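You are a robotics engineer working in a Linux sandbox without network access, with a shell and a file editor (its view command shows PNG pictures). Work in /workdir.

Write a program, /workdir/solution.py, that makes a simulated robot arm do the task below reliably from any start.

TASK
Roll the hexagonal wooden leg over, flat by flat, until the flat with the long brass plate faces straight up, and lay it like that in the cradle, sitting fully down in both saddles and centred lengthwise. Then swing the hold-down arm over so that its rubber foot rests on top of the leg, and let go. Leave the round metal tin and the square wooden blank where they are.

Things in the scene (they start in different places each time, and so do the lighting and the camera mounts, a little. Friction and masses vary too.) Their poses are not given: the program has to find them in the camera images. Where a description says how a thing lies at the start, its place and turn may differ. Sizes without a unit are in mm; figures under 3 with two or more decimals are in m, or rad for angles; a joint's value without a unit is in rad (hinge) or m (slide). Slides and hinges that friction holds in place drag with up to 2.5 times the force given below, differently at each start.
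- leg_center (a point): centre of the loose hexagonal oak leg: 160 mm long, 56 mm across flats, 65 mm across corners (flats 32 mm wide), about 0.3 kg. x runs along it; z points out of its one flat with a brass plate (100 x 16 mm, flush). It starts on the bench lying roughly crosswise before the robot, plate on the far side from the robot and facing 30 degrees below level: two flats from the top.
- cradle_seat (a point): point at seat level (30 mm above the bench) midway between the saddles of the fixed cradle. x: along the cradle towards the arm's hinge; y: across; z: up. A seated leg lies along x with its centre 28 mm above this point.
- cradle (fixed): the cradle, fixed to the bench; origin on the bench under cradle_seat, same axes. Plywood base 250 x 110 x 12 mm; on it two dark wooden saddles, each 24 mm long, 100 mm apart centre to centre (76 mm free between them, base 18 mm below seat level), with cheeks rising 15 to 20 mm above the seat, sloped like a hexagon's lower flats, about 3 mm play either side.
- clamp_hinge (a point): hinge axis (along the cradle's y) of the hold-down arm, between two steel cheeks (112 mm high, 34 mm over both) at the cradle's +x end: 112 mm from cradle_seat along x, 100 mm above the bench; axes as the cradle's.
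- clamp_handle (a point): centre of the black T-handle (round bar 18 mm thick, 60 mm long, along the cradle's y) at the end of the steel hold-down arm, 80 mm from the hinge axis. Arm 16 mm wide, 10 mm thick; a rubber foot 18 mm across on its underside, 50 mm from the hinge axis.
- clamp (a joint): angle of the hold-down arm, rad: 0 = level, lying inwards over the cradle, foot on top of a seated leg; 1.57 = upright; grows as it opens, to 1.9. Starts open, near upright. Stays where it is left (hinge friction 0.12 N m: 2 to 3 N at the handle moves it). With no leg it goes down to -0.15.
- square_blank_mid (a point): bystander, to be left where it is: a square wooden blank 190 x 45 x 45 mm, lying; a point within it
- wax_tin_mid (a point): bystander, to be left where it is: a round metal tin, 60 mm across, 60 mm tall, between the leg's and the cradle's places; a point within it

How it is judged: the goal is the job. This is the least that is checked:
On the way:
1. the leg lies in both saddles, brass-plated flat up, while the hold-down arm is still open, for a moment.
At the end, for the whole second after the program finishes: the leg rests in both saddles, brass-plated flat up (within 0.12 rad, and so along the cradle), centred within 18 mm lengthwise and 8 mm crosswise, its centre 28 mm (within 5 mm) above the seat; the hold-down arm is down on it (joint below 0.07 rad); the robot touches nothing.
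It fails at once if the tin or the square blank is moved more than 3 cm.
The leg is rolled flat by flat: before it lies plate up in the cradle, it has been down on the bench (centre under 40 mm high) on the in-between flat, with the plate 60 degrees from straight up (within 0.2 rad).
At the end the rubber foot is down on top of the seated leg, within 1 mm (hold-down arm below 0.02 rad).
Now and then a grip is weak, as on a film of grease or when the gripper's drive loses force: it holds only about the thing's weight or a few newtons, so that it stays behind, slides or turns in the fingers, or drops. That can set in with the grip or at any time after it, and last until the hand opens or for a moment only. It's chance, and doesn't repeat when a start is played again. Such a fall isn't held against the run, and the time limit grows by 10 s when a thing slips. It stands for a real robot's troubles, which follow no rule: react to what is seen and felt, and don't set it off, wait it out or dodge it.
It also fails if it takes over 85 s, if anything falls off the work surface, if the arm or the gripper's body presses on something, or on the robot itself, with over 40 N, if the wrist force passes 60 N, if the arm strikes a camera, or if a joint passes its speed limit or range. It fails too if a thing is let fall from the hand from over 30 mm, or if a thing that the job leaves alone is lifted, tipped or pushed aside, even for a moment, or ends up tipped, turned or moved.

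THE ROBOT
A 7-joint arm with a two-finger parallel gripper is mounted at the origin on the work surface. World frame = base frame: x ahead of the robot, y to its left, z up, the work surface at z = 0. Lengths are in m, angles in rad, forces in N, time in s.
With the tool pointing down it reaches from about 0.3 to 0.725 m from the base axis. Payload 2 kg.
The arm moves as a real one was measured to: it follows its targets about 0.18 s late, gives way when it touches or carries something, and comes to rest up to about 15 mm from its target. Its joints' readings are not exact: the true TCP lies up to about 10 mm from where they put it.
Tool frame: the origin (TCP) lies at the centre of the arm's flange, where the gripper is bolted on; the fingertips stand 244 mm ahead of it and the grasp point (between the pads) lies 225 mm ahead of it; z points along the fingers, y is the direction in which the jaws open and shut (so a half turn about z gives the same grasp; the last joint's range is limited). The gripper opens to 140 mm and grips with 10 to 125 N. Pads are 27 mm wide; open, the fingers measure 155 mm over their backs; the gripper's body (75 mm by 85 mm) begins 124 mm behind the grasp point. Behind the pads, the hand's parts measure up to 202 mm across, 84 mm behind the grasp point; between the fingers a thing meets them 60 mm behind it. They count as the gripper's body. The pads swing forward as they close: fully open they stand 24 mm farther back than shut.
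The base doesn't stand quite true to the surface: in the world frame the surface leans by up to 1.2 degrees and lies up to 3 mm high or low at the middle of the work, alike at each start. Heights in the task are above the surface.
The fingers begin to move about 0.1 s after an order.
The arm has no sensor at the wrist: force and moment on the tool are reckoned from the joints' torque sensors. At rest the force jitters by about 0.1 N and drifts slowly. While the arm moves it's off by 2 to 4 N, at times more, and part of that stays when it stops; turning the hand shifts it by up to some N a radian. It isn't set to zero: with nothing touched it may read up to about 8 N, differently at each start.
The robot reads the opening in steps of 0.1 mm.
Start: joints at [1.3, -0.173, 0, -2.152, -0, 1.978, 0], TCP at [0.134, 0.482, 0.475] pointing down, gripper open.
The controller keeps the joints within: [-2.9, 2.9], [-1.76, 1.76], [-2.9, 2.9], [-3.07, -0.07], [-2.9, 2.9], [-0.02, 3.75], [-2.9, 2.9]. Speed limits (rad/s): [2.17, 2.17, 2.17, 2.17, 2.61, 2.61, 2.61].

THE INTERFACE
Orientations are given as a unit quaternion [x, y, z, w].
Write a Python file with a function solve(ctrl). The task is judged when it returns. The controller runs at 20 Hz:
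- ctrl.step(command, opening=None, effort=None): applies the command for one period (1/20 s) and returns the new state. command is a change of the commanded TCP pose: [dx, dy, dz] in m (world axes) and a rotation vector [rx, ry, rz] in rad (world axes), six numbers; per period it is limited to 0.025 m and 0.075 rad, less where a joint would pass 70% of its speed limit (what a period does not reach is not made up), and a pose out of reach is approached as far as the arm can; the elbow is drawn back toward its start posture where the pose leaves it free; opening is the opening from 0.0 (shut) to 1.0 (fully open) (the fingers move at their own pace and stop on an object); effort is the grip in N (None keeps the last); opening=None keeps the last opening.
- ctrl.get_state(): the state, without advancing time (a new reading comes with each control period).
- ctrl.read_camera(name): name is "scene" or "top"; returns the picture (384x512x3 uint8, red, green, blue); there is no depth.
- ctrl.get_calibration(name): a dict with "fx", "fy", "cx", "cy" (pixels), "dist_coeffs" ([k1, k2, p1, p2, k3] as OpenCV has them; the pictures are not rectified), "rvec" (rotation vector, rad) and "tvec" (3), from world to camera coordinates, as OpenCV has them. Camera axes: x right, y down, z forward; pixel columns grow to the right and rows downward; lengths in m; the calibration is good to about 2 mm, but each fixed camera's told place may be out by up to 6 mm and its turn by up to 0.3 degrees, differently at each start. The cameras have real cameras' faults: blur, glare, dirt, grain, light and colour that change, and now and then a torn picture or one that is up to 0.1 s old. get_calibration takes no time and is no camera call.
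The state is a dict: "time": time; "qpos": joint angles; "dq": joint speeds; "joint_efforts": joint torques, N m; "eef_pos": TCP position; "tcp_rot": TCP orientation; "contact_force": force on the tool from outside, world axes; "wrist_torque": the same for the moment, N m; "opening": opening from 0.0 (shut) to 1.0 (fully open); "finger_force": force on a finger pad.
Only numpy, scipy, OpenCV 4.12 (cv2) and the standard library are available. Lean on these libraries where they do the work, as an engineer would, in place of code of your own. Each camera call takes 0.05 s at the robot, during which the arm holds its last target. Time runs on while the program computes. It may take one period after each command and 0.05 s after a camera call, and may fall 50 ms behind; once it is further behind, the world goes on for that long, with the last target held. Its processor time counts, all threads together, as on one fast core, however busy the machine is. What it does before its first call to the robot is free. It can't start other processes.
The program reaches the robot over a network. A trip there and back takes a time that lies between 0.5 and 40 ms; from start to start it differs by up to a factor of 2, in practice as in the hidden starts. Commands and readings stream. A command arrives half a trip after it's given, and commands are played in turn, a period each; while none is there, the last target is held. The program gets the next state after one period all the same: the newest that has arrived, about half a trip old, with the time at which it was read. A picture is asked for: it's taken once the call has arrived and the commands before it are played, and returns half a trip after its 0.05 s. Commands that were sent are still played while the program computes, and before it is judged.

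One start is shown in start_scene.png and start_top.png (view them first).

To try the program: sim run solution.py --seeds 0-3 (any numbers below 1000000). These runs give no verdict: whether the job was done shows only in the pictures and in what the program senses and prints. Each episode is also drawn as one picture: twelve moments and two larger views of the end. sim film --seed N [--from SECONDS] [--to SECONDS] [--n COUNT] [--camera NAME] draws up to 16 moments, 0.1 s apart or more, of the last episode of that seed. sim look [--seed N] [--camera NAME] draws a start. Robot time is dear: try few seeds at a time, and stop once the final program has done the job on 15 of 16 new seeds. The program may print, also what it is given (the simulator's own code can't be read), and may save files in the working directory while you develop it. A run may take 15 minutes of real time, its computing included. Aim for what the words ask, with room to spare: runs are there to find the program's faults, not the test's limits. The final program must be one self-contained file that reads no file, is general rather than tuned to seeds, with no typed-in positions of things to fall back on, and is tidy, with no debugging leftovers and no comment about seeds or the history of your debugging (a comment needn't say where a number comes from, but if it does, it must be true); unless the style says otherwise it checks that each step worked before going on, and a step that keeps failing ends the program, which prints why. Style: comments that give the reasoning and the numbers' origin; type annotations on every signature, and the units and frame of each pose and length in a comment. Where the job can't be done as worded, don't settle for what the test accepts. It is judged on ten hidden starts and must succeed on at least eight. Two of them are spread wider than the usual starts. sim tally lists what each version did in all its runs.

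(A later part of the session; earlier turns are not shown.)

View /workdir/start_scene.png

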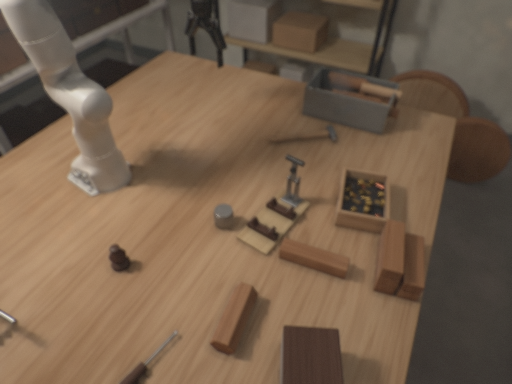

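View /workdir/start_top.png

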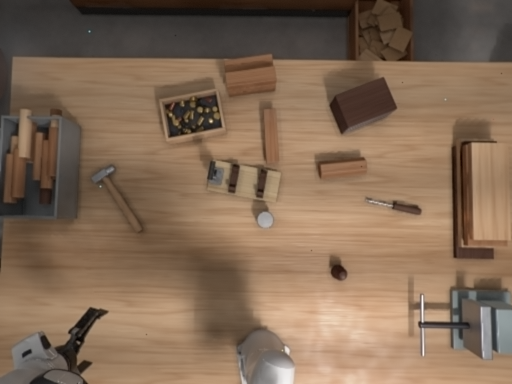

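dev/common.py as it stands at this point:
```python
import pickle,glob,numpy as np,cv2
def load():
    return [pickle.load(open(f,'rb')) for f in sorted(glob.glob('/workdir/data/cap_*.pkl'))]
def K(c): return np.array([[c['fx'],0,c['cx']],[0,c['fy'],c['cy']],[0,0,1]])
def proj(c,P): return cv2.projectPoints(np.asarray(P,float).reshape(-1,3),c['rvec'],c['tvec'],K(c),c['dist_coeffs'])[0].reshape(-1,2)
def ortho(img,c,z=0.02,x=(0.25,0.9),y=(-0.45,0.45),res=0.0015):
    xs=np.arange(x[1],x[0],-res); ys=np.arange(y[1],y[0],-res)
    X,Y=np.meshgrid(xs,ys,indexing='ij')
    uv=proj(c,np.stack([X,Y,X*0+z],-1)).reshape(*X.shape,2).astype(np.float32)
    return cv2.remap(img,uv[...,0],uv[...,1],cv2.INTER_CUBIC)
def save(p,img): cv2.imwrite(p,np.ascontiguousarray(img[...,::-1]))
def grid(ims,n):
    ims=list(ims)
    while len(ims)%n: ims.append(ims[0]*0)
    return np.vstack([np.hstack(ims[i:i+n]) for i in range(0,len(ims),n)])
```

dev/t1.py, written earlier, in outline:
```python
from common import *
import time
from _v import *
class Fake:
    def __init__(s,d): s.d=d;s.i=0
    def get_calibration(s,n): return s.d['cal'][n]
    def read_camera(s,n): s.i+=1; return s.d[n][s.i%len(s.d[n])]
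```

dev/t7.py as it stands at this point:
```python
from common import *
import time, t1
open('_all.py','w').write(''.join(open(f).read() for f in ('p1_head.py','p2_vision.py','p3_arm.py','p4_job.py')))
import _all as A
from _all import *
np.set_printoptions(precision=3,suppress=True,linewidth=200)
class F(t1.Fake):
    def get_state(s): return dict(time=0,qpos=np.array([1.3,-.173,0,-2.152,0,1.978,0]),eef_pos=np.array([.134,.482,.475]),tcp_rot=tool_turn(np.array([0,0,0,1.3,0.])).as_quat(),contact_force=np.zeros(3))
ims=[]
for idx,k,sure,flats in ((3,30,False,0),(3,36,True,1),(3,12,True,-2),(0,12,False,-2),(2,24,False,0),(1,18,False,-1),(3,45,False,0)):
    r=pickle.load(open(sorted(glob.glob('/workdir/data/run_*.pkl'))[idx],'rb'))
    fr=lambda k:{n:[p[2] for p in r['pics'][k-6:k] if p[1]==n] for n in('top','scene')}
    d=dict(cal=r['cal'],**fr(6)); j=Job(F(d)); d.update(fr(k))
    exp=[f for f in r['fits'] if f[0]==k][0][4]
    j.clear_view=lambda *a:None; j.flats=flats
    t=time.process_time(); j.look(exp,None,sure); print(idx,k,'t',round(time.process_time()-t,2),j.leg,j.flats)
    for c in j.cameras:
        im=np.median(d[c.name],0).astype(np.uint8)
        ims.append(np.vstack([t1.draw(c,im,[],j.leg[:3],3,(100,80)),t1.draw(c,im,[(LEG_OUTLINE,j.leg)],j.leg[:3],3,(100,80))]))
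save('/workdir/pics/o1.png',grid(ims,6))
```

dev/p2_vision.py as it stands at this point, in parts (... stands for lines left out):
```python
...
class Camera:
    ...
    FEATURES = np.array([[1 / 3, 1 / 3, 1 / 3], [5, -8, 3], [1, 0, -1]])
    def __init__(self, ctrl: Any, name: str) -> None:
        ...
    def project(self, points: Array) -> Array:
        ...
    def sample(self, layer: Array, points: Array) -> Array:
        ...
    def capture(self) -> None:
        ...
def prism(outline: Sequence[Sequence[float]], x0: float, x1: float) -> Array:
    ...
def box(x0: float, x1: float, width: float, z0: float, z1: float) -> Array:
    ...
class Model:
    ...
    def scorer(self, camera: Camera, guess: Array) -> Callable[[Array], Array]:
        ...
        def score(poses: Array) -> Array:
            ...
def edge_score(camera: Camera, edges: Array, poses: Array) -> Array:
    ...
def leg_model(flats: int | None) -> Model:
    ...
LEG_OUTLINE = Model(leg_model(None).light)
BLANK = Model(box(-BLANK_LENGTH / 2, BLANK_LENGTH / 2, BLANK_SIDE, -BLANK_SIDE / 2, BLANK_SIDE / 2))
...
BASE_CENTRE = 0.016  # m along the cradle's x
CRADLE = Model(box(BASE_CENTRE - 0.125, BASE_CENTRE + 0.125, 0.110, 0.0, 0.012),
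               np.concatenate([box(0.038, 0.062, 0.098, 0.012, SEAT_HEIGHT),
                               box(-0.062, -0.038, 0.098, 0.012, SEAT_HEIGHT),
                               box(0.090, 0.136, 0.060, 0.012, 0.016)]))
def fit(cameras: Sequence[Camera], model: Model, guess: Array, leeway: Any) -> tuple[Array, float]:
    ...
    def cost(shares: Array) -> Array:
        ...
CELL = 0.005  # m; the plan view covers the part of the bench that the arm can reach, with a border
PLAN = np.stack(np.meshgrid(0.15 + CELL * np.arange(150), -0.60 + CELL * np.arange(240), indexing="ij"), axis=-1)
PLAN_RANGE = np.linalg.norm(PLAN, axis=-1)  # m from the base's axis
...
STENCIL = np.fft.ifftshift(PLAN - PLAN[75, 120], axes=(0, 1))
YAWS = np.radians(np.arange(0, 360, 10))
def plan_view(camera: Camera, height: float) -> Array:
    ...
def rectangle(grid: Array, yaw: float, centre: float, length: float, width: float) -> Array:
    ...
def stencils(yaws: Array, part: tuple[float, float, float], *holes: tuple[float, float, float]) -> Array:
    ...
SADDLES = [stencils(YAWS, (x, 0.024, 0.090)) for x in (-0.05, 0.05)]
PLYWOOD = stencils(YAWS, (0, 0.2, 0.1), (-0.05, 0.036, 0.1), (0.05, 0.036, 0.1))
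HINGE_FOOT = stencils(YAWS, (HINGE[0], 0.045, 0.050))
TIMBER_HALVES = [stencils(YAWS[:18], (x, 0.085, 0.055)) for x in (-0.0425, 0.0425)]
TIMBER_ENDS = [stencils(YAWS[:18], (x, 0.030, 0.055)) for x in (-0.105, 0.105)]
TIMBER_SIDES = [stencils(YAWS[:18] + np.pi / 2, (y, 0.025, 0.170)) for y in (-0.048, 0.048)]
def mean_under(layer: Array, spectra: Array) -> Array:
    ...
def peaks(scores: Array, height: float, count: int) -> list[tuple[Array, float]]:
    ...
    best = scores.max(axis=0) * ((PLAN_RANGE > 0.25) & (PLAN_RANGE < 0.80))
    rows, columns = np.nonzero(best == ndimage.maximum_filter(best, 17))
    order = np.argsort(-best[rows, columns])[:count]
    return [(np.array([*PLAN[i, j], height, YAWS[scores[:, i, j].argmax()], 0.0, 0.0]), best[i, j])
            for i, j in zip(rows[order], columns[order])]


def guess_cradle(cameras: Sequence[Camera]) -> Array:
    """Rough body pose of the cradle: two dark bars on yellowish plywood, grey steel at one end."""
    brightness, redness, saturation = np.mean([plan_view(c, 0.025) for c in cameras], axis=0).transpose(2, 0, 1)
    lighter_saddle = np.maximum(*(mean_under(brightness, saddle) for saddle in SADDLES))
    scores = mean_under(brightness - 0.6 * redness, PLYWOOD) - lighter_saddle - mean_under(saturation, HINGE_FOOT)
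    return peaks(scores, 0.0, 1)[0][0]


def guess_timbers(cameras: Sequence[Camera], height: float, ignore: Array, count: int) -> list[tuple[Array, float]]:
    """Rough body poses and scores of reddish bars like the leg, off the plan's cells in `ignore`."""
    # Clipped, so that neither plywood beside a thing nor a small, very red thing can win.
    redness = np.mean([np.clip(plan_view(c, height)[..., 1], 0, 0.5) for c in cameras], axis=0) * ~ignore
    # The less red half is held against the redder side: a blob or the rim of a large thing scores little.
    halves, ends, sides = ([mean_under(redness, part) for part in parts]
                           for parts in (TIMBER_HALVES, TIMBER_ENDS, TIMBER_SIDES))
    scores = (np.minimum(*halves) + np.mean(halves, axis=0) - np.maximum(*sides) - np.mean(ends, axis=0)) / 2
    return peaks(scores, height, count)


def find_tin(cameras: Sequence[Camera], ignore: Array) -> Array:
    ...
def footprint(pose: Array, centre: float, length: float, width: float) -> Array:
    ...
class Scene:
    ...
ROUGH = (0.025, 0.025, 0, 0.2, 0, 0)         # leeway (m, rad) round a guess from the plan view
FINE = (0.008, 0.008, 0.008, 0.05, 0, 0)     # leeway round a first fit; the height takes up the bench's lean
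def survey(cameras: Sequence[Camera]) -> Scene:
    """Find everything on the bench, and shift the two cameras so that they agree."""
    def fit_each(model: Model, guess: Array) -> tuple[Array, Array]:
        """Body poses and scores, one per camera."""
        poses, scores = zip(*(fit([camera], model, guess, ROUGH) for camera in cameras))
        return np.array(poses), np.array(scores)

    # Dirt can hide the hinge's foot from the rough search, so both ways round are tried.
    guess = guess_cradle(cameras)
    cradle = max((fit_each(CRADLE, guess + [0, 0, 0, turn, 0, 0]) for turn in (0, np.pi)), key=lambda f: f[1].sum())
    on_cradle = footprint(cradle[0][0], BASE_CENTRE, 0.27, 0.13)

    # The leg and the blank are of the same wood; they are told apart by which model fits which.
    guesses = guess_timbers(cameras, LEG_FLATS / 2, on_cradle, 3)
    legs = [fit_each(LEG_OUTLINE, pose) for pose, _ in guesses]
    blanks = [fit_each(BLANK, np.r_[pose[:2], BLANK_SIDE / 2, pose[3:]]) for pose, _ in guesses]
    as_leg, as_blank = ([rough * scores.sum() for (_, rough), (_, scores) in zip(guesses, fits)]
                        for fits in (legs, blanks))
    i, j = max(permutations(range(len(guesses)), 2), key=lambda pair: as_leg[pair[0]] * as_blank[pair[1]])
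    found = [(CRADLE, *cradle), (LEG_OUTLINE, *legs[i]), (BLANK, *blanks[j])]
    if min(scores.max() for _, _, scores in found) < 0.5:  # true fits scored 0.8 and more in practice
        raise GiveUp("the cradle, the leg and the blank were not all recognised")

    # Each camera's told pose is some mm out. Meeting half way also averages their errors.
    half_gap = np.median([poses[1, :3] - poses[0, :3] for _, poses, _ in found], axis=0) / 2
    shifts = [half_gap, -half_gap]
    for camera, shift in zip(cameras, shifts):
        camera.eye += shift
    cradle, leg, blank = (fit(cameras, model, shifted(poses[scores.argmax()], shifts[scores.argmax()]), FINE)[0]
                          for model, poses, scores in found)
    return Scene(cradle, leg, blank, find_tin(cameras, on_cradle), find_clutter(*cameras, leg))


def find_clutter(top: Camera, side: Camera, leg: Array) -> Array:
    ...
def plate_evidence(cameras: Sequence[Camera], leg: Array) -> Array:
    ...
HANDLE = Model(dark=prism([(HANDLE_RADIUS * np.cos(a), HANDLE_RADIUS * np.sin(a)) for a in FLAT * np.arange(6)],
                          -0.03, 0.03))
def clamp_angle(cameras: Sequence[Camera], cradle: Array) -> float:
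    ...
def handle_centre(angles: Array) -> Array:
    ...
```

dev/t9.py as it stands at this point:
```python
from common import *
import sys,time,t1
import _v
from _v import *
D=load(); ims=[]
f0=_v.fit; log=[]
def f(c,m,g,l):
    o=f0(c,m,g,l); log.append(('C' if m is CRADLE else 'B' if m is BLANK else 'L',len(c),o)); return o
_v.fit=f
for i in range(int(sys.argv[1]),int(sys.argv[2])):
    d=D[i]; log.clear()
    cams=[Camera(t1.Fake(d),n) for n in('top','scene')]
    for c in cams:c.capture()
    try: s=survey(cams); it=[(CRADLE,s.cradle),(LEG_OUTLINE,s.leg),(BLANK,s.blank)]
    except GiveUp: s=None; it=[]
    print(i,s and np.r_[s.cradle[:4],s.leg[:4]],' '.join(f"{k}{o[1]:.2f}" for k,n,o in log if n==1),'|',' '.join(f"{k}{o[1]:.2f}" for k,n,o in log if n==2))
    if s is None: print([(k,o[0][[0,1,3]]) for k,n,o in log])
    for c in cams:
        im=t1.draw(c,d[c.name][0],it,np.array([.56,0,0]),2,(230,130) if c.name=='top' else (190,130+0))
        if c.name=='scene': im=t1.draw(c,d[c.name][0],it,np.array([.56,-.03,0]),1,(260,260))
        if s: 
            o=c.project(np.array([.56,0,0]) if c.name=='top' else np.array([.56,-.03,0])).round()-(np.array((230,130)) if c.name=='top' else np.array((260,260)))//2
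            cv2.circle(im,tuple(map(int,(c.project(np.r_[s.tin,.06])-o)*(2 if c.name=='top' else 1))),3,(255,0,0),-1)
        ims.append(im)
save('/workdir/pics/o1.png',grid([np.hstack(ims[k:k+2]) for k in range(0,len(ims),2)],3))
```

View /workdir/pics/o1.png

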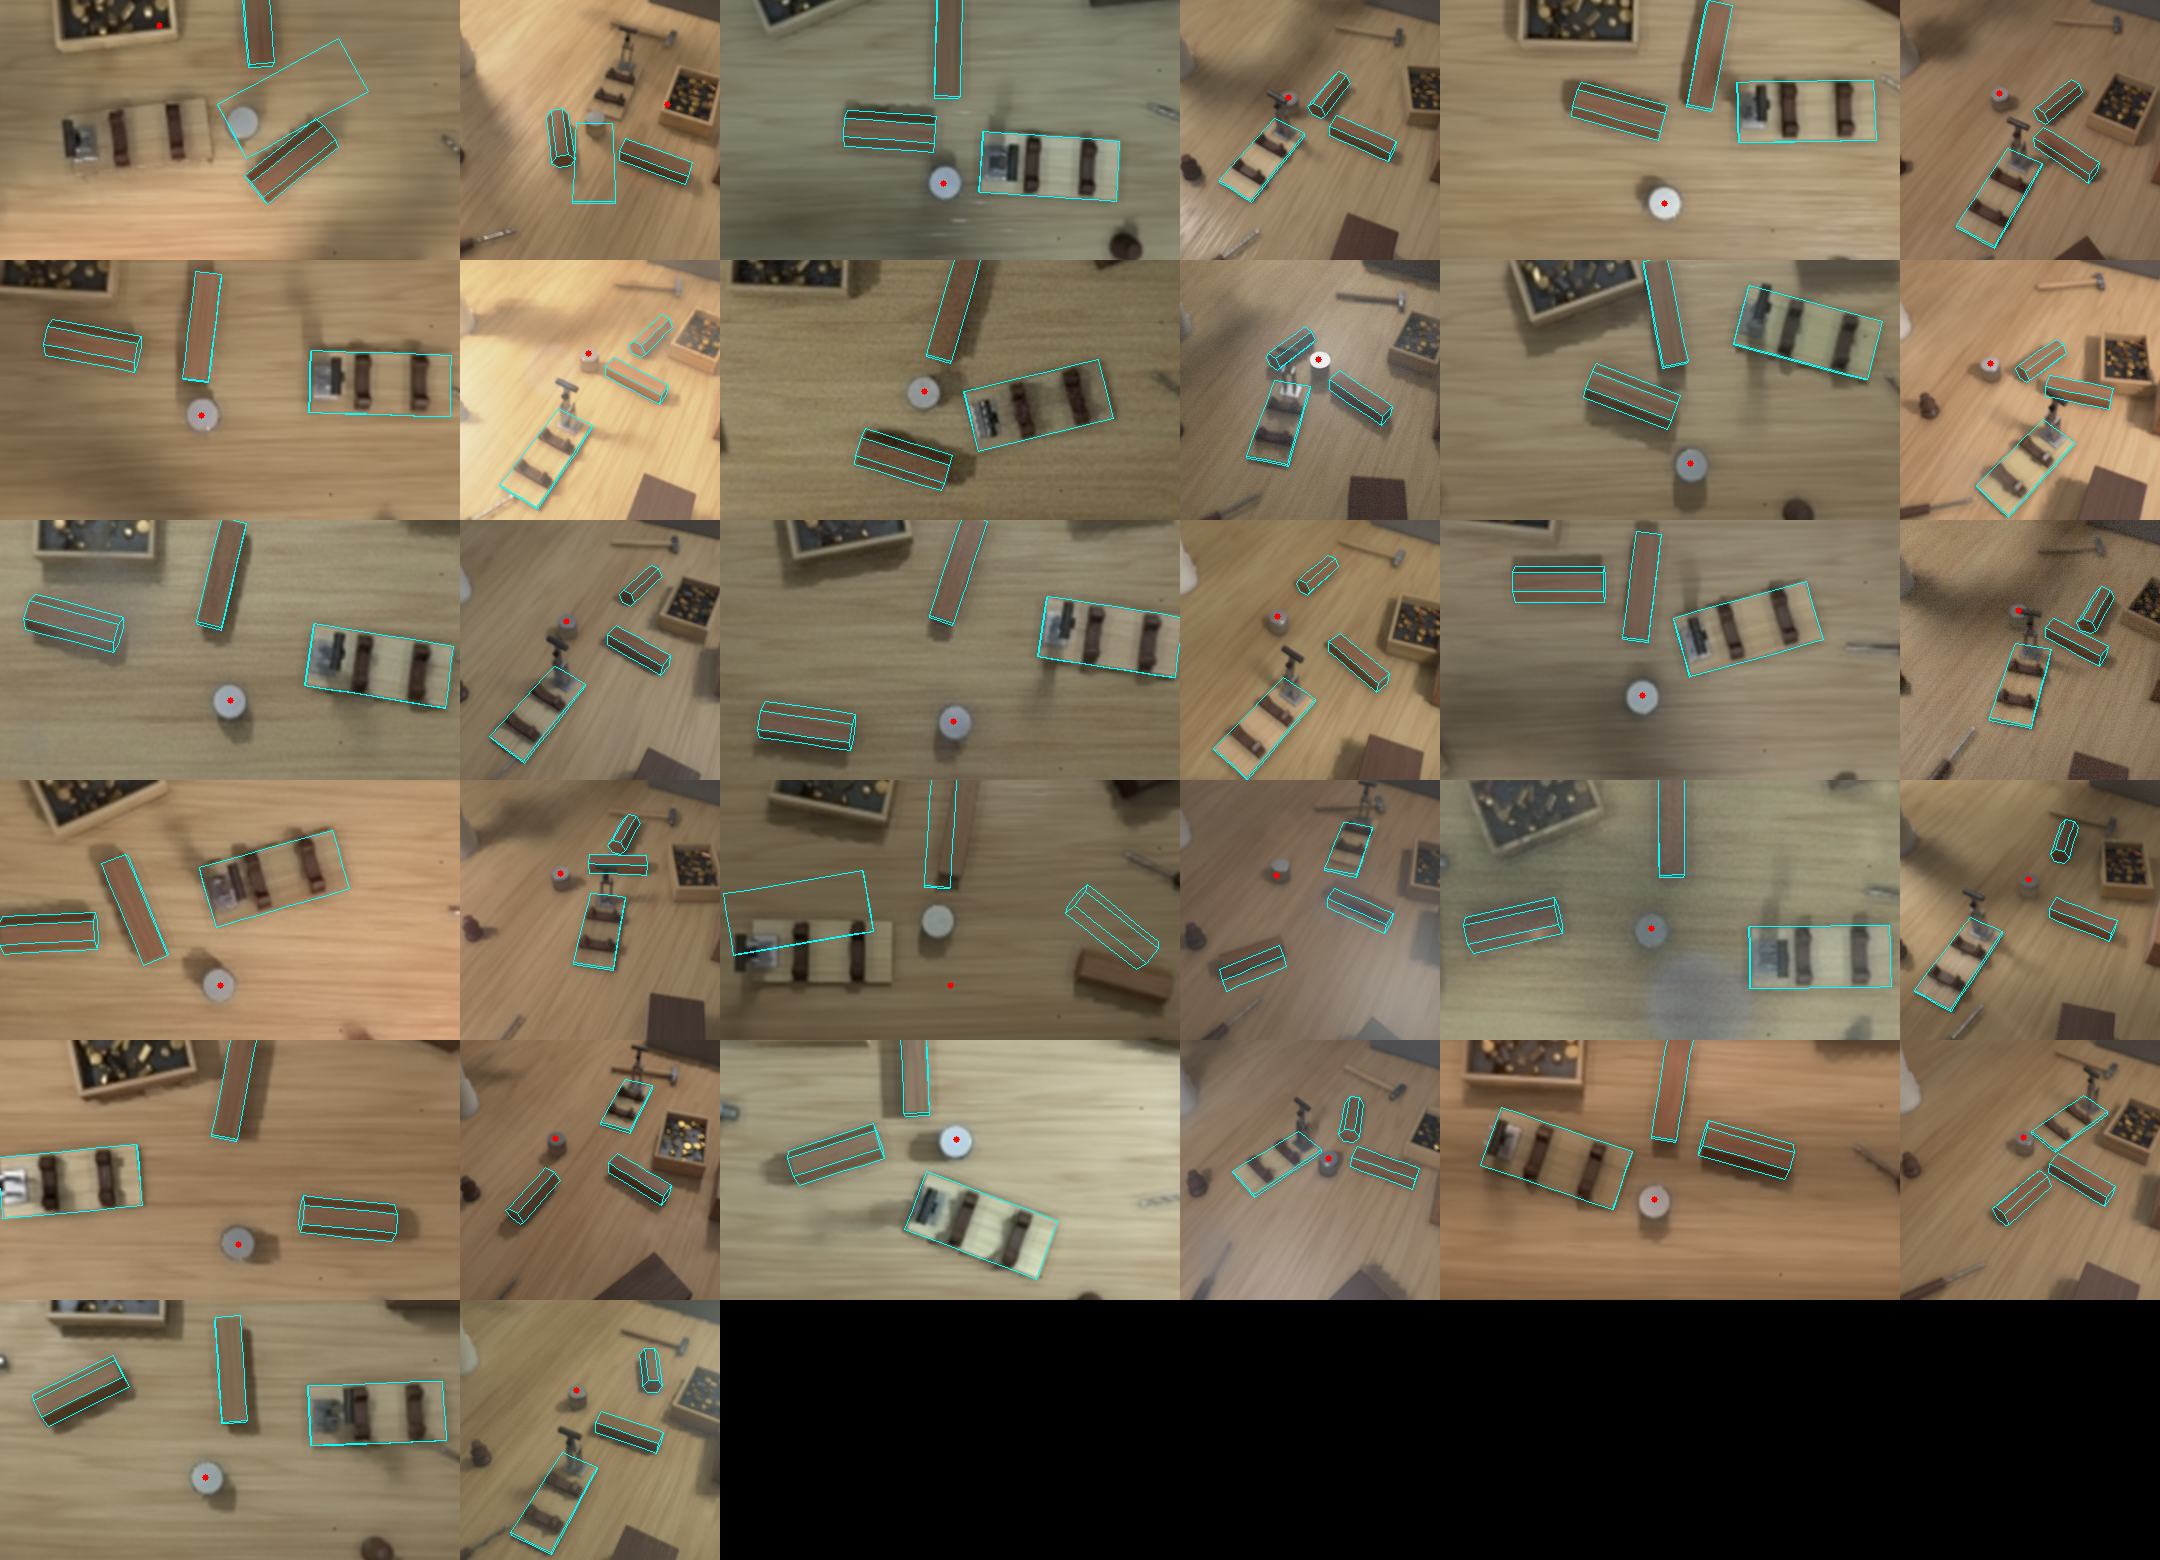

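```bash
cd /workdir/dev; cat > t10.py <<'EOF'
from common import *
import sys,time,t1
from _v import *
D=load()
d=D[34]; print([round(float(np.abs(a.astype(int)-d['top'][-1]).mean()),1) for a in d['top']],[round(float(np.abs(a.astype(int)-d['scene'][-1]).mean()),1) for a in d['scene']])
ims=[]
for i,d in enumerate(D):
    cams=[Camera(t1.Fake(d),n) for n in('top','scene')]
    for c in cams:c.capture()
    b,r,s=np.mean([plan_view(c,0.025) for c in cams],axis=0).transpose(2,0,1)
    ls=np.maximum(*(mean_under(b,x) for x in SADDLES))
    sc=mean_under(b-0.6*r,PLYWOOD)-ls-mean_under(s,HINGE_FOOT)
    print(i,[(p[[0,1,3]].round(2).tolist(),round(float(v),2)) for p,v in peaks(sc,0,3)])
    if i==24:
        for c in cams:
            v=plan_view(c,.025)[::-1,::-1]
            ims+=[cv2.resize(np.dstack([np.clip(x*128,0,255)]*3).astype(np.uint8),None,fx=2,fy=2) for x in (v[...,0],v[...,1]+1,v[...,2]*2+1)]
        ims+=[cv2.resize(d[n][0],(480,300)) for n in('top','scene')]
save('/workdir/pics/o1.png',grid(ims,3))
EOF
python3 t10.py
```

View /workdir/pics/o1.png

```text
[32.2, 32.2, 1.1, 1.1, 0.0] [1.4, 1.6, 1.1, 1.3, 0.0]
0 [([0.65, -0.26, 1.75], 1.08), ([0.38, -0.02, 0.87], 0.49), ([0.49, 0.16, 4.36], 0.49)]
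1 [([0.61, 0.15, 1.57], 0.78), ([0.49, 0.1, 4.01], 0.59), ([0.32, 0.07, 5.76], 0.57)]
2 [([0.46, -0.3, 1.22], 0.85), ([0.66, 0.44, 1.4], 0.5), ([0.61, 0.47, 0.87], 0.49)]
3 [([0.48, 0.17, 1.22], 0.59), ([0.56, -0.4, 3.32], 0.3), ([0.4, -0.03, 0.35], 0.3)]
4 [([0.67, -0.12, 1.4], 1.16), ([0.35, -0.02, 0.35], 0.4), ([0.69, -0.03, 4.19], 0.4)]
5 [([0.52, 0.1, 1.22], 0.83), ([0.48, -0.05, 3.14], 0.41), ([0.26, -0.09, 0.35], 0.41)]
6 [([0.65, 0.19, 1.75], 0.91), ([0.43, -0.04, 1.05], 0.45), ([0.57, 0.12, 3.84], 0.44)]
7 [([0.54, 0.14, 1.4], 0.77), ([0.51, 0.03, 3.14], 0.39), ([0.3, 0.09, 5.76], 0.37)]
8 [([0.55, -0.22, 1.57], 0.81), ([0.53, 0.1, 3.84], 0.49), ([0.55, 0.04, 3.14], 0.46)]
9 [([0.65, 0.23, 1.92], 1.11), ([0.54, 0.0, 2.62], 0.61), ([0.5, 0.16, 4.19], 0.55)]
10 [([0.44, 0.26, 1.22], 0.73), ([0.57, 0.04, 2.97], 0.33), ([0.78, 0.2, 0.17], 0.31)]
11 [([0.52, -0.19, 1.75], 1.13), ([0.56, 0.06, 3.14], 0.69), ([0.49, 0.16, 4.36], 0.64)]
12 [([0.58, 0.24, 1.22], 1.0), ([0.52, 0.15, 4.36], 0.67), ([0.42, 0.14, 5.24], 0.47)]
13 [([0.57, 0.19, 1.22], 0.72), ([0.55, -0.03, 2.27], 0.51), ([0.43, 0.14, 5.24], 0.51)]
14 [([0.64, -0.2, 1.4], 0.84), ([0.5, -0.1, 2.09], 0.38), ([0.39, 0.09, 5.24], 0.36)]
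15 [([0.62, 0.24, 1.75], 0.88), ([0.6, 0.09, 3.67], 0.36), ([0.53, 0.15, 4.54], 0.35)]
16 [([0.45, 0.31, 1.75], 0.79), ([0.45, 0.13, 4.71], 0.43), ([0.34, 0.01, 0.17], 0.39)]
17 [([0.53, -0.15, 1.57], 0.82), ([0.45, -0.07, 2.09], 0.77), ([0.42, 0.13, 4.54], 0.58)]
18 [([0.44, 0.1, 1.57], 0.72), ([0.7, -0.16, 2.27], 0.48), ([0.54, -0.14, 0.52], 0.43)]
19 [([0.44, 0.31, 1.57], 1.12), ([0.44, 0.12, 5.41], 0.49), ([0.4, 0.04, 0.0], 0.49)]
20 [([0.44, 0.31, 1.92], 1.01), ([0.48, 0.49, 4.01], 0.41), ([0.4, 0.41, 4.89], 0.4)]
21 [([0.64, -0.22, 1.22], 1.01), ([0.78, 0.17, 0.7], 0.44), ([0.62, -0.31, 1.4], 0.43)]
22 [([0.48, 0.12, 4.71], 0.7), ([0.76, 0.01, 1.57], 0.44), ([0.79, 0.1, 1.22], 0.4)]
23 [([0.54, -0.27, 1.4], 0.91), ([0.43, 0.15, 5.24], 0.41), ([0.52, 0.16, 4.36], 0.41)]
24 [([0.6, -0.12, 1.92], 0.46), ([0.48, 0.07, 5.59], 0.44), ([0.56, 0.15, 1.75], 0.41)]
25 [([0.49, -0.19, 1.4], 0.88), ([0.44, -0.09, 1.4], 0.53), ([0.46, 0.13, 4.71], 0.48)]
26 [([0.6, -0.26, 1.57], 0.9), ([0.52, 0.03, 3.14], 0.44), ([0.31, 0.0, 0.17], 0.41)]
27 [([0.57, -0.28, 1.57], 0.59), ([0.62, 0.1, 3.49], 0.46), ([0.53, 0.17, 4.54], 0.44)]
28 [([0.53, -0.18, 1.75], 0.67), ([0.57, -0.06, 1.75], 0.53), ([0.53, 0.17, 4.89], 0.46)]
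29 [([0.66, -0.27, 1.22], 0.97), ([0.48, -0.12, 2.09], 0.43), ([0.46, 0.09, 4.36], 0.4)]
30 [([0.53, -0.28, 1.4], 0.93), ([0.56, 0.06, 3.67], 0.35), ([0.57, -0.02, 2.79], 0.35)]
31 [([0.58, -0.3, 1.4], 0.81), ([0.52, -0.05, 2.62], 0.52), ([0.53, 0.04, 3.49], 0.47)]
32 [([0.6, -0.16, 1.75], 0.75), ([0.56, -0.01, 2.44], 0.48), ([0.36, 0.06, 0.0], 0.4)]
33 [([0.63, -0.09, 1.92], 0.58), ([0.51, 0.08, 3.67], 0.43), ([0.36, 0.14, 5.24], 0.35)]
34 [([0.56, 0.25, 1.75], 0.41), ([0.56, 0.35, 1.57], 0.26), ([0.5, 0.09, 4.01], 0.25)]
35 [([0.49, -0.29, 1.57], 0.75), ([0.58, 0.14, 4.01], 0.33), ([0.62, 0.09, 3.49], 0.33)]
36 [([0.55, 0.26, 1.57], 1.08), ([0.56, 0.45, 0.87], 0.4), ([0.65, 0.4, 3.32], 0.39)]
37 [([0.45, -0.07, 1.22], 0.94), ([0.47, 0.02, 4.36], 0.4), ([0.54, 0.08, 5.41], 0.4)]
38 [([0.57, 0.19, 1.22], 0.65), ([0.53, -0.06, 1.92], 0.45), ([0.39, 0.08, 5.93], 0.4)]
39 [([0.6, -0.28, 1.57], 0.66), ([0.5, -0.04, 1.92], 0.42), ([0.78, 0.17, 0.87], 0.41)]
```

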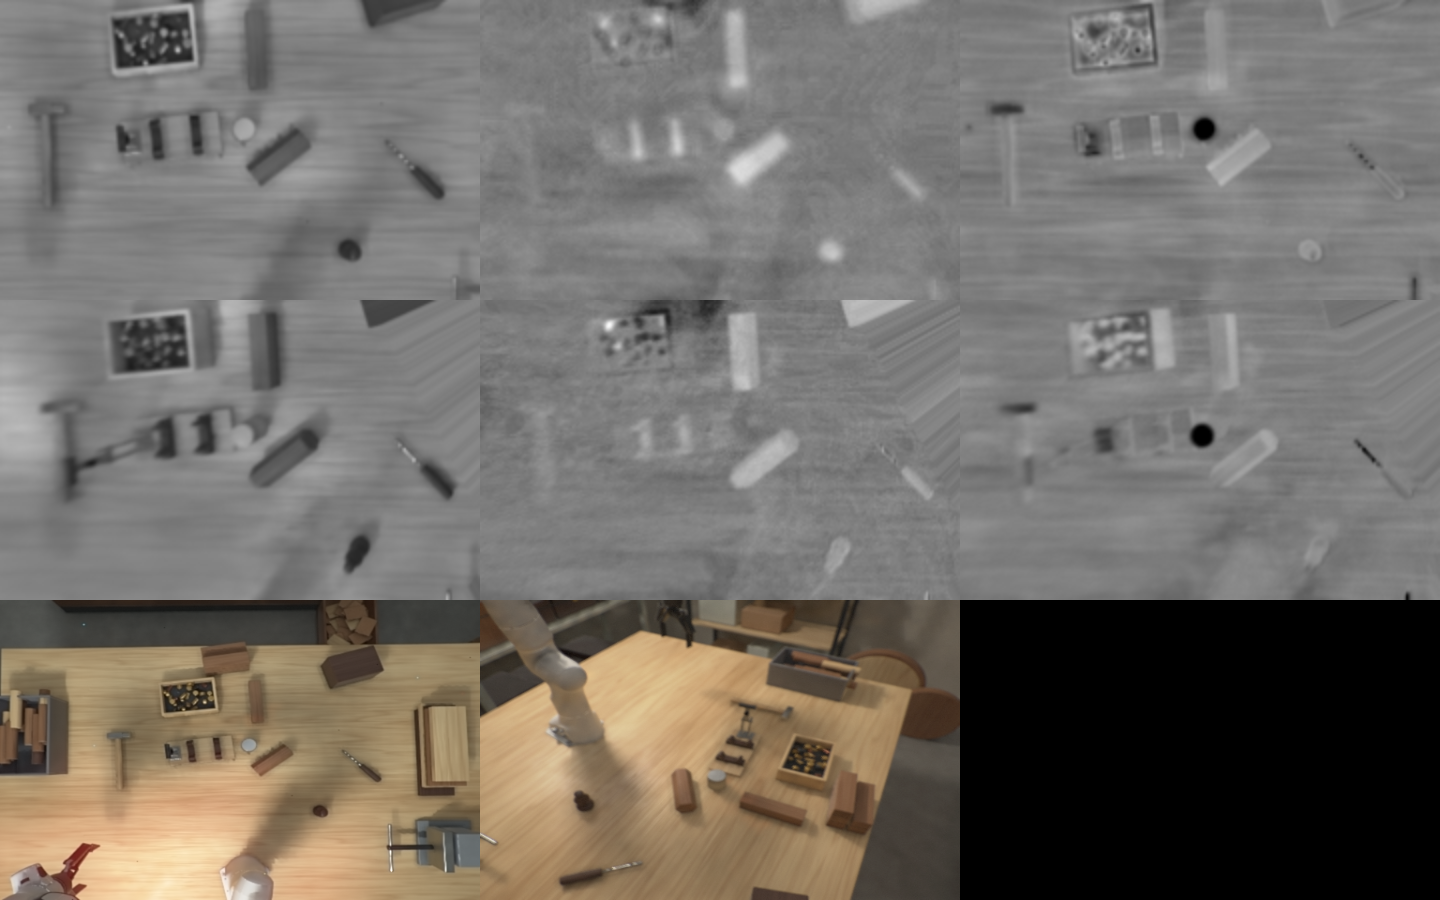

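```bash
cd /workdir/dev; rm $(ls ../data/cap_*.pkl | sed -n 35p); cat > t11.py <<'EOF'
from common import *
import sys,time,t1
from _v import *
D=load(); R={}
GAPS=[stencils(YAWS,(x,0.03,0.09)) for x in(-.085,0)]
for i,d in enumerate(D):
    cams=[Camera(t1.Fake(d),n) for n in('top','scene')]
    for c in cams:c.capture()
    b,r,s=np.mean([plan_view(c,0.025) for c in cams],axis=0).transpose(2,0,1)
    ls=np.maximum(*(mean_under(b,x) for x in SADDLES))
    old=mean_under(b-0.6*r,PLYWOOD)-ls-mean_under(s,HINGE_FOOT)
    true=peaks(old,0,3)[2 if i==24 else 0][0]
    con=mean_under(b,PLYWOOD)-ls; red=-mean_under(r,PLYWOOD); st=-mean_under(s,HINGE_FOOT); stc=-mean_under(np.maximum(s,-.12),HINGE_FOOT)
    g=b-.5*r; con2=mean_under(g,PLYWOOD)-np.maximum(*(mean_under(g,x) for x in SADDLES))
    for k,sc in dict(old=old,con=con,con2=con2,a=con+.6*red+stc,b=con+.3*red+stc,c=con2+stc,d=con2+.5*stc).items():
        P=peaks(sc,0,4); ok=[np.linalg.norm(p[:2]-true[:2])<.025 and abs(wrap(p[3]-true[3],np.pi))<.2 for p,v in P]
        R.setdefault(k,[]).append(max([v for (p,v),o in zip(P,ok) if o]+[0])/max(v for (p,v),o in zip(P,ok) if not o))
for k,v in R.items(): print(k,np.sort(v)[:8].round(2),np.argsort(v)[:4],np.median(v).round(2))
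EOF
python3 t11.py
```

```text
old [0.89 1.06 1.27 1.27 1.31 1.33 1.41 1.45] [24 17 28 27] 1.85
con [1.32 1.42 1.67 1.86 1.9  2.   2.   2.03] [22 10  3  5] 2.5
con2 [1.5  1.6  1.77 1.9  1.92 2.1  2.19 2.29] [ 1 22 10 24] 2.86
a [1.44 1.56 1.8  1.81 1.82 1.84 1.93 1.95] [24 22  3 17] 2.3
b [1.45 1.75 1.8  1.8  1.82 1.92 1.94 1.96] [22 24 17  3] 2.3
c [1.44 1.68 1.99 2.05 2.09 2.1  2.13 2.17] [ 1 22 17  5] 2.61
d [1.47 1.69 1.95 1.99 2.   2.14 2.2  2.25] [ 1 22 10  5] 2.74
```

```bash
cd /workdir/dev; python3 - <<'EOF'
s=open('p2_vision.py').read()
a=s.index("def guess_cradle("); b=s.index("def guess_timbers(")
s=s[:a]+'''def guess_cradles(cameras: Sequence[Camera], count: int) -> list[tuple[Array, float]]:
    """Rough body poses and scores for the cradle: two dark, reddish bars on plywood, grey steel at one end."""
    brightness, redness, saturation = np.mean([plan_view(c, 0.025) for c in cameras], axis=0).transpose(2, 0, 1)
    pallor = brightness - 0.5 * redness
    saddles = mean_under(pallor, PLYWOOD) - np.maximum(*(mean_under(pallor, saddle) for saddle in SADDLES))
    # The grey counts for little, or the tin would pass for the hinge.
    return peaks(saddles - 0.5 * mean_under(np.maximum(saturation, -0.12), HINGE_FOOT), 0.0, count)


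'''+s[b:]
old=s[s.index("    guess = guess_cradle(cameras)\n"):s.index("    on_cradle = footprint(")]
s=s.replace(old,'''    cradles = [(rough, fit_each(CRADLE, pose + [0, 0, 0, turn, 0, 0]))
               for pose, rough in guess_cradles(cameras, 3) for turn in (0, np.pi)]
    _, cradle = max(cradles, key=lambda each: each[0] * each[1][1].sum())
''')
open('p2_vision.py','w').write(s)
EOF
sed -i 's/k,n,o in log if n==1),/k,n,o in log if n==1 and k=="C"),/' t9.py
python3 t9.py 0 39 | cut -c1-200; python3 t9.py 24 39 > /dev/null; cat > t12.py <<'EOF'
from common import *
import t1
from _v import *
o=[]
for i,d in enumerate(load()):
    cams=[Camera(t1.Fake(d),n) for n in('top','scene')]
    for c in cams:c.capture()
    s=survey(cams); ig=footprint(s.cradle,BASE_CENTRE,.27,.13)
    sat=np.mean([plan_view(c,TIN_HEIGHT)[...,2] for c in cams],axis=0); radius=np.linalg.norm(STENCIL,axis=-1)
    disc,ring=radius<TIN_RADIUS,(radius>TIN_RADIUS+CELL)&(radius<TIN_RADIUS+4*CELL)
    sc=mean_under(sat,fft.rfft2(ring/ring.sum()-disc/disc.sum()))*(~ig&(PLAN_RANGE>.3)&(PLAN_RANGE<.75))
    P=peaks(sc[None],0,2); g=guess_timbers(cams,.028,ig,3); o.append((round(float(P[0][1]/P[1][1]),1),round(float(g[1][1]/g[2][1]),1)))
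print(o)
EOF
python3 t12.py
```

View /workdir/pics/o1.png

```text
0 [ 0.648 -0.259  0.004  1.651  0.626  0.173  0.027  1.507] C1.47 C1.65 C1.02 C0.97 C0.73 C1.03 C0.56 C0.79 C0.37 C0.67 C0.43 C0.66 | C1.56 L0.68 B1.21
1 [ 0.61   0.147 -0.001  1.508  0.611 -0.195  0.027  2.084] C1.59 C1.64 C1.23 C1.13 C0.96 C1.04 C0.69 C0.75 C1.05 C0.93 C0.96 C0.96 | C1.63 L1.23 B1.55
2 [ 0.469 -0.295  0.007  1.254  0.492  0.196  0.027  0.973] C1.27 C1.32 C0.87 C0.94 C0.28 C0.39 C0.26 C0.36 C0.48 C0.64 C0.29 C0.51 | C1.22 L1.26 B1.39
3 [ 0.48   0.177 -0.001  1.325  0.601 -0.3    0.029  1.853] C1.18 C1.28 C0.81 C0.98 C0.31 C0.22 C0.30 C0.20 C0.54 C0.81 C0.43 C0.82 | C1.23 L1.00 B1.41
4 [ 0.666 -0.113 -0.     1.34   0.555  0.122  0.028  0.812] C1.86 C1.98 C1.46 C1.35 C1.22 C1.04 C1.13 C0.73 C1.30 C1.12 C1.00 C1.04 | C1.92 L1.02 B1.22
5 [ 0.517  0.102  0.     1.253  0.576 -0.205  0.028  1.407] C1.26 C1.33 C0.90 C1.00 C0.77 C0.79 C0.51 C0.80 C1.21 C1.08 C1.18 C1.09 | C1.28 L1.16 B1.42
6 [ 0.65   0.191 -0.002  1.8    0.431 -0.168  0.032  1.255] C2.05 C1.24 C1.71 C0.95 C1.51 C0.78 C1.38 C0.87 C1.11 C0.87 C0.82 C0.54 | C1.68 L0.89 B1.13
7 [ 0.537  0.14  -0.     1.395  0.477 -0.123  0.03   2.224] C1.27 C1.10 C1.02 C0.83 C0.64 C0.53 C0.70 C0.53 C0.57 C0.47 C0.49 C0.42 | C1.19 L1.06 B1.04
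8 [ 0.546 -0.22   0.002  1.478  0.508  0.225  0.025  2.082] C1.20 C1.33 C0.96 C0.96 C0.62 C0.65 C0.39 C0.49 C0.43 C0.43 C0.39 C0.46 | C1.25 L1.02 B1.01
9 [ 0.653  0.232  0.001  1.865  0.596 -0.227  0.029  1.52 ] C1.66 C1.99 C1.20 C1.26 C0.67 C0.96 C0.65 C0.94 C1.07 C1.17 C0.87 C1.14 | C1.82 L0.95 B1.04
10 [ 0.436  0.264 -0.003  1.232  0.57  -0.234  0.031  1.665] C0.89 C1.13 C0.74 C0.86 C0.89 C0.95 C0.82 C0.95 C0.70 C0.66 C0.53 C0.77 | C1.00 L0.80 B0.96
11 [ 0.521 -0.186  0.004  1.809  0.588  0.17   0.027  1.269] C1.83 C1.67 C1.24 C0.99 C0.62 C0.79 C0.53 C0.75 C0.88 C0.71 C0.73 C0.61 | C1.72 L1.33 B1.45
12 [ 0.579  0.235 -0.003  1.296  0.636 -0.16   0.03   1.46 ] C1.88 C1.52 C1.26 C1.11 C1.17 C0.87 C1.01 C0.95 C0.60 C0.61 C0.51 C0.40 | C1.70 L1.31 B1.05
13 [ 0.568  0.2   -0.001  1.218  0.534 -0.112  0.029  1.647] C1.15 C1.20 C0.64 C0.96 C0.40 C0.35 C0.41 C0.47 C0.37 C0.46 C0.58 C0.55 | C1.17 L1.34 B1.29
14 [ 0.646 -0.204  0.004  1.457  0.534  0.107  0.028  1.166] C1.47 C1.08 C1.07 C0.77 C0.16 C0.16 C0.17 C0.16 C0.95 C0.61 C1.01 C0.66 | C1.21 L1.37 B1.35
15 [ 0.625  0.244 -0.001  1.724  0.602 -0.245  0.029  1.999] C1.32 C1.44 C0.98 C1.14 C0.99 C1.08 C0.92 C1.05 C0.52 C0.87 C0.50 C0.83 | C1.38 L1.16 B1.28
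16 [ 0.455  0.312 -0.002  1.815  0.444 -0.123  0.029  1.44 ] C1.60 C1.13 C1.12 C0.90 C1.03 C0.81 C0.87 C0.82 C0.90 C0.77 C0.75 C0.48 | C1.37 L1.38 B1.55
17 [ 0.533 -0.152  0.005  1.662  0.504  0.145  0.027  1.513] C1.14 C1.23 C0.82 C0.69 C0.55 C0.87 C0.64 C0.78 C0.34 C0.40 C0.33 C0.41 | C1.14 L1.20 B1.12
18 [ 0.436  0.1    0.     1.618  0.647 -0.261  0.028  0.85 ] C1.93 C1.35 C1.60 C1.02 C1.32 C0.78 C1.15 C0.84 C1.05 C0.83 C0.87 C0.54 | C1.63 L1.41 B1.36
19 [ 0.436  0.307 -0.001  1.602  0.42  -0.18   0.029  0.734] C2.04 C1.84 C1.42 C1.36 C1.33 C1.26 C1.20 C1.25 C1.14 C1.39 C0.95 C0.90 | C1.94 L0.97 B1.21
20 [ 0.431  0.31  -0.003  1.908  0.525 -0.198  0.033  1.79 ] C2.00 C1.30 C1.38 C1.02 C1.38 C0.93 C1.10 C0.93 C1.12 C1.03 C0.93 C0.69 | C1.65 L1.21 B1.48
21 [ 0.641 -0.224  0.002  1.297  0.632  0.232  0.026  1.082] C2.05 C1.43 C1.49 C0.94 C1.08 C0.50 C0.99 C0.44 C0.96 C0.49 C0.64 C0.43 | C1.73 L1.14 B1.06
22 [ 0.469  0.125  0.     1.56   0.599 -0.178  0.028  2.124] C1.28 C1.22 C0.79 C1.05 C1.11 C0.81 C0.87 C0.44 C0.80 C0.74 C0.69 C0.73 | C1.26 L1.21 B1.68
23 [ 0.535 -0.273  0.005  1.368  0.648  0.262  0.024  1.435] C1.79 C1.45 C1.26 C1.01 C1.20 C0.86 C0.96 C0.68 C0.73 C0.55 C0.52 C0.50 | C1.56 L1.37 B1.54
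24 [ 0.555  0.147 -0.001  1.656  0.504 -0.108  0.03   2.231] C1.16 C1.00 C1.00 C0.80 C0.89 C0.56 C0.77 C0.55 C1.28 C1.03 C1.35 C0.99 | C1.09 L1.37 B1.35
25 [ 0.488 -0.195  0.007  1.479  0.559  0.108  0.027  1.479] C1.91 C1.61 C1.39 C1.17 C0.62 C0.38 C0.45 C0.25 C0.59 C0.47 C0.60 C0.41 | C1.71 L1.68 B1.49
26 [ 0.597 -0.263  0.004  1.595  0.592  0.092  0.027  1.31 ] C1.32 C1.37 C1.15 C1.05 C1.21 C0.59 C1.24 C0.55 C1.09 C0.97 C0.83 C0.75 | C1.30 L1.57 B1.62
27 [ 0.565 -0.284  0.007  1.52   0.644  0.24   0.025  1.359] C1.30 C1.10 C1.05 C0.74 C1.03 C0.49 C0.81 C0.34 C0.52 C0.45 C0.55 C0.43 | C1.06 L1.25 B1.55
28 [ 0.538 -0.175  0.003  1.808  0.436  0.083  0.022  1.272] C1.49 C1.03 C1.11 C0.63 C0.70 C0.59 C0.68 C0.66 C0.64 C0.51 C0.55 C0.47 | C1.20 L1.12 B1.24
29 [ 0.656 -0.266  0.     1.285  0.551  0.071  0.028  1.183] C1.44 C1.57 C1.10 C0.98 C0.84 C1.02 C0.75 C0.86 C1.01 C0.72 C0.88 C0.62 | C1.50 L1.18 B1.43
30 [ 0.527 -0.281  0.008  1.405  0.607  0.273  0.026  1.306] C1.57 C1.40 C1.25 C0.93 C0.86 C0.50 C0.61 C0.44 C0.98 C0.67 C0.90 C0.52 | C1.42 L0.98 B1.56
31 [ 0.581 -0.305  0.007  1.416  0.427  0.253  0.026  1.42 ] C1.84 C1.43 C1.53 C1.01 C0.56 C0.48 C0.38 C0.38 C0.49 C0.15 C0.45 C0.08 | C1.58 L1.30 B1.62
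32 [ 0.601 -0.158  0.004  1.822  0.683  0.195  0.028  1.553] C1.21 C1.37 C0.87 C1.01 C0.76 C1.02 C0.58 C0.82 C0.52 C0.84 C0.49 C0.86 | C1.29 L1.41 B1.62
33 [ 0.625 -0.093 -0.002  1.88   0.511  0.314  0.028  1.652] C1.14 C1.18 C0.85 C0.89 C0.58 C0.54 C0.46 C0.56 C0.35 C0.46 C0.36 C0.60 | C1.16 L1.43 B1.60
34 [ 0.486 -0.286  0.006  1.611  0.526  0.274  0.027  1.816] C1.09 C1.46 C0.77 C1.01 C0.35 C0.48 C0.25 C0.36 C0.61 C0.81 C0.62 C0.82 | C1.22 L1.29 B1.76
35 [ 0.542  0.274 -0.002  1.659  0.473 -0.202  0.032  1.47 ] C1.95 C1.57 C1.13 C1.17 C1.36 C1.16 C0.97 C1.14 C0.94 C0.63 C0.75 C0.40 | C1.77 L1.23 B1.30
36 [ 0.457 -0.071  0.004  1.228  0.584  0.205  0.027  1.898] C1.46 C1.28 C1.09 C0.90 C1.00 C0.67 C0.81 C0.66 C1.04 C0.71 C0.88 C0.50 | C1.35 L1.05 B1.01
37 [ 0.569  0.189 -0.002  1.281  0.6   -0.136  0.029  1.334] C1.76 C1.24 C1.12 C0.91 C0.59 C0.61 C0.51 C0.46 C0.78 C0.68 C0.74 C0.69 | C1.50 L1.49 B1.68
38 [ 0.598 -0.284  0.003  1.624  0.628  0.273  0.027  2.052] C1.19 C0.98 C0.82 C0.62 C0.37 C0.42 C0.32 C0.43 C0.47 C0.31 C0.41 C0.27 | C1.06 L0.94 B1.02
[(2.9, 2.3), (5.8, 3.8), (4.5, 1.7), (6.6, 1.7), (4.7, 2.5), (3.9, 2.4), (7.2, 2.3), (5.1, 2.7), (4.2, 1.3), (5.9, 1.1), (4.1, 2.4), (5.4, 3.4), (5.7, 4.4), (4.9, 2.2), (5.7, 2.5), (5.8, 4.1), (5.8, 2.9), (5.5, 2.0), (5.7, 3.0), (9.1, 2.7), (2.6, 4.4), (4.0, 3.4), (3.0, 4.3), (7.3, 2.4), (5.6, 2.9), (6.5, 2.9), (5.5, 2.6), (6.0, 2.8), (4.4, 2.5), (6.3, 3.0), (5.0, 2.8), (7.1, 2.3), (3.2, 3.4), (6.2, 1.8), (3.4, 3.1), (2.5, 2.5), (7.7, 3.4), (3.2, 3.1), (5.6, 1.6)]
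```

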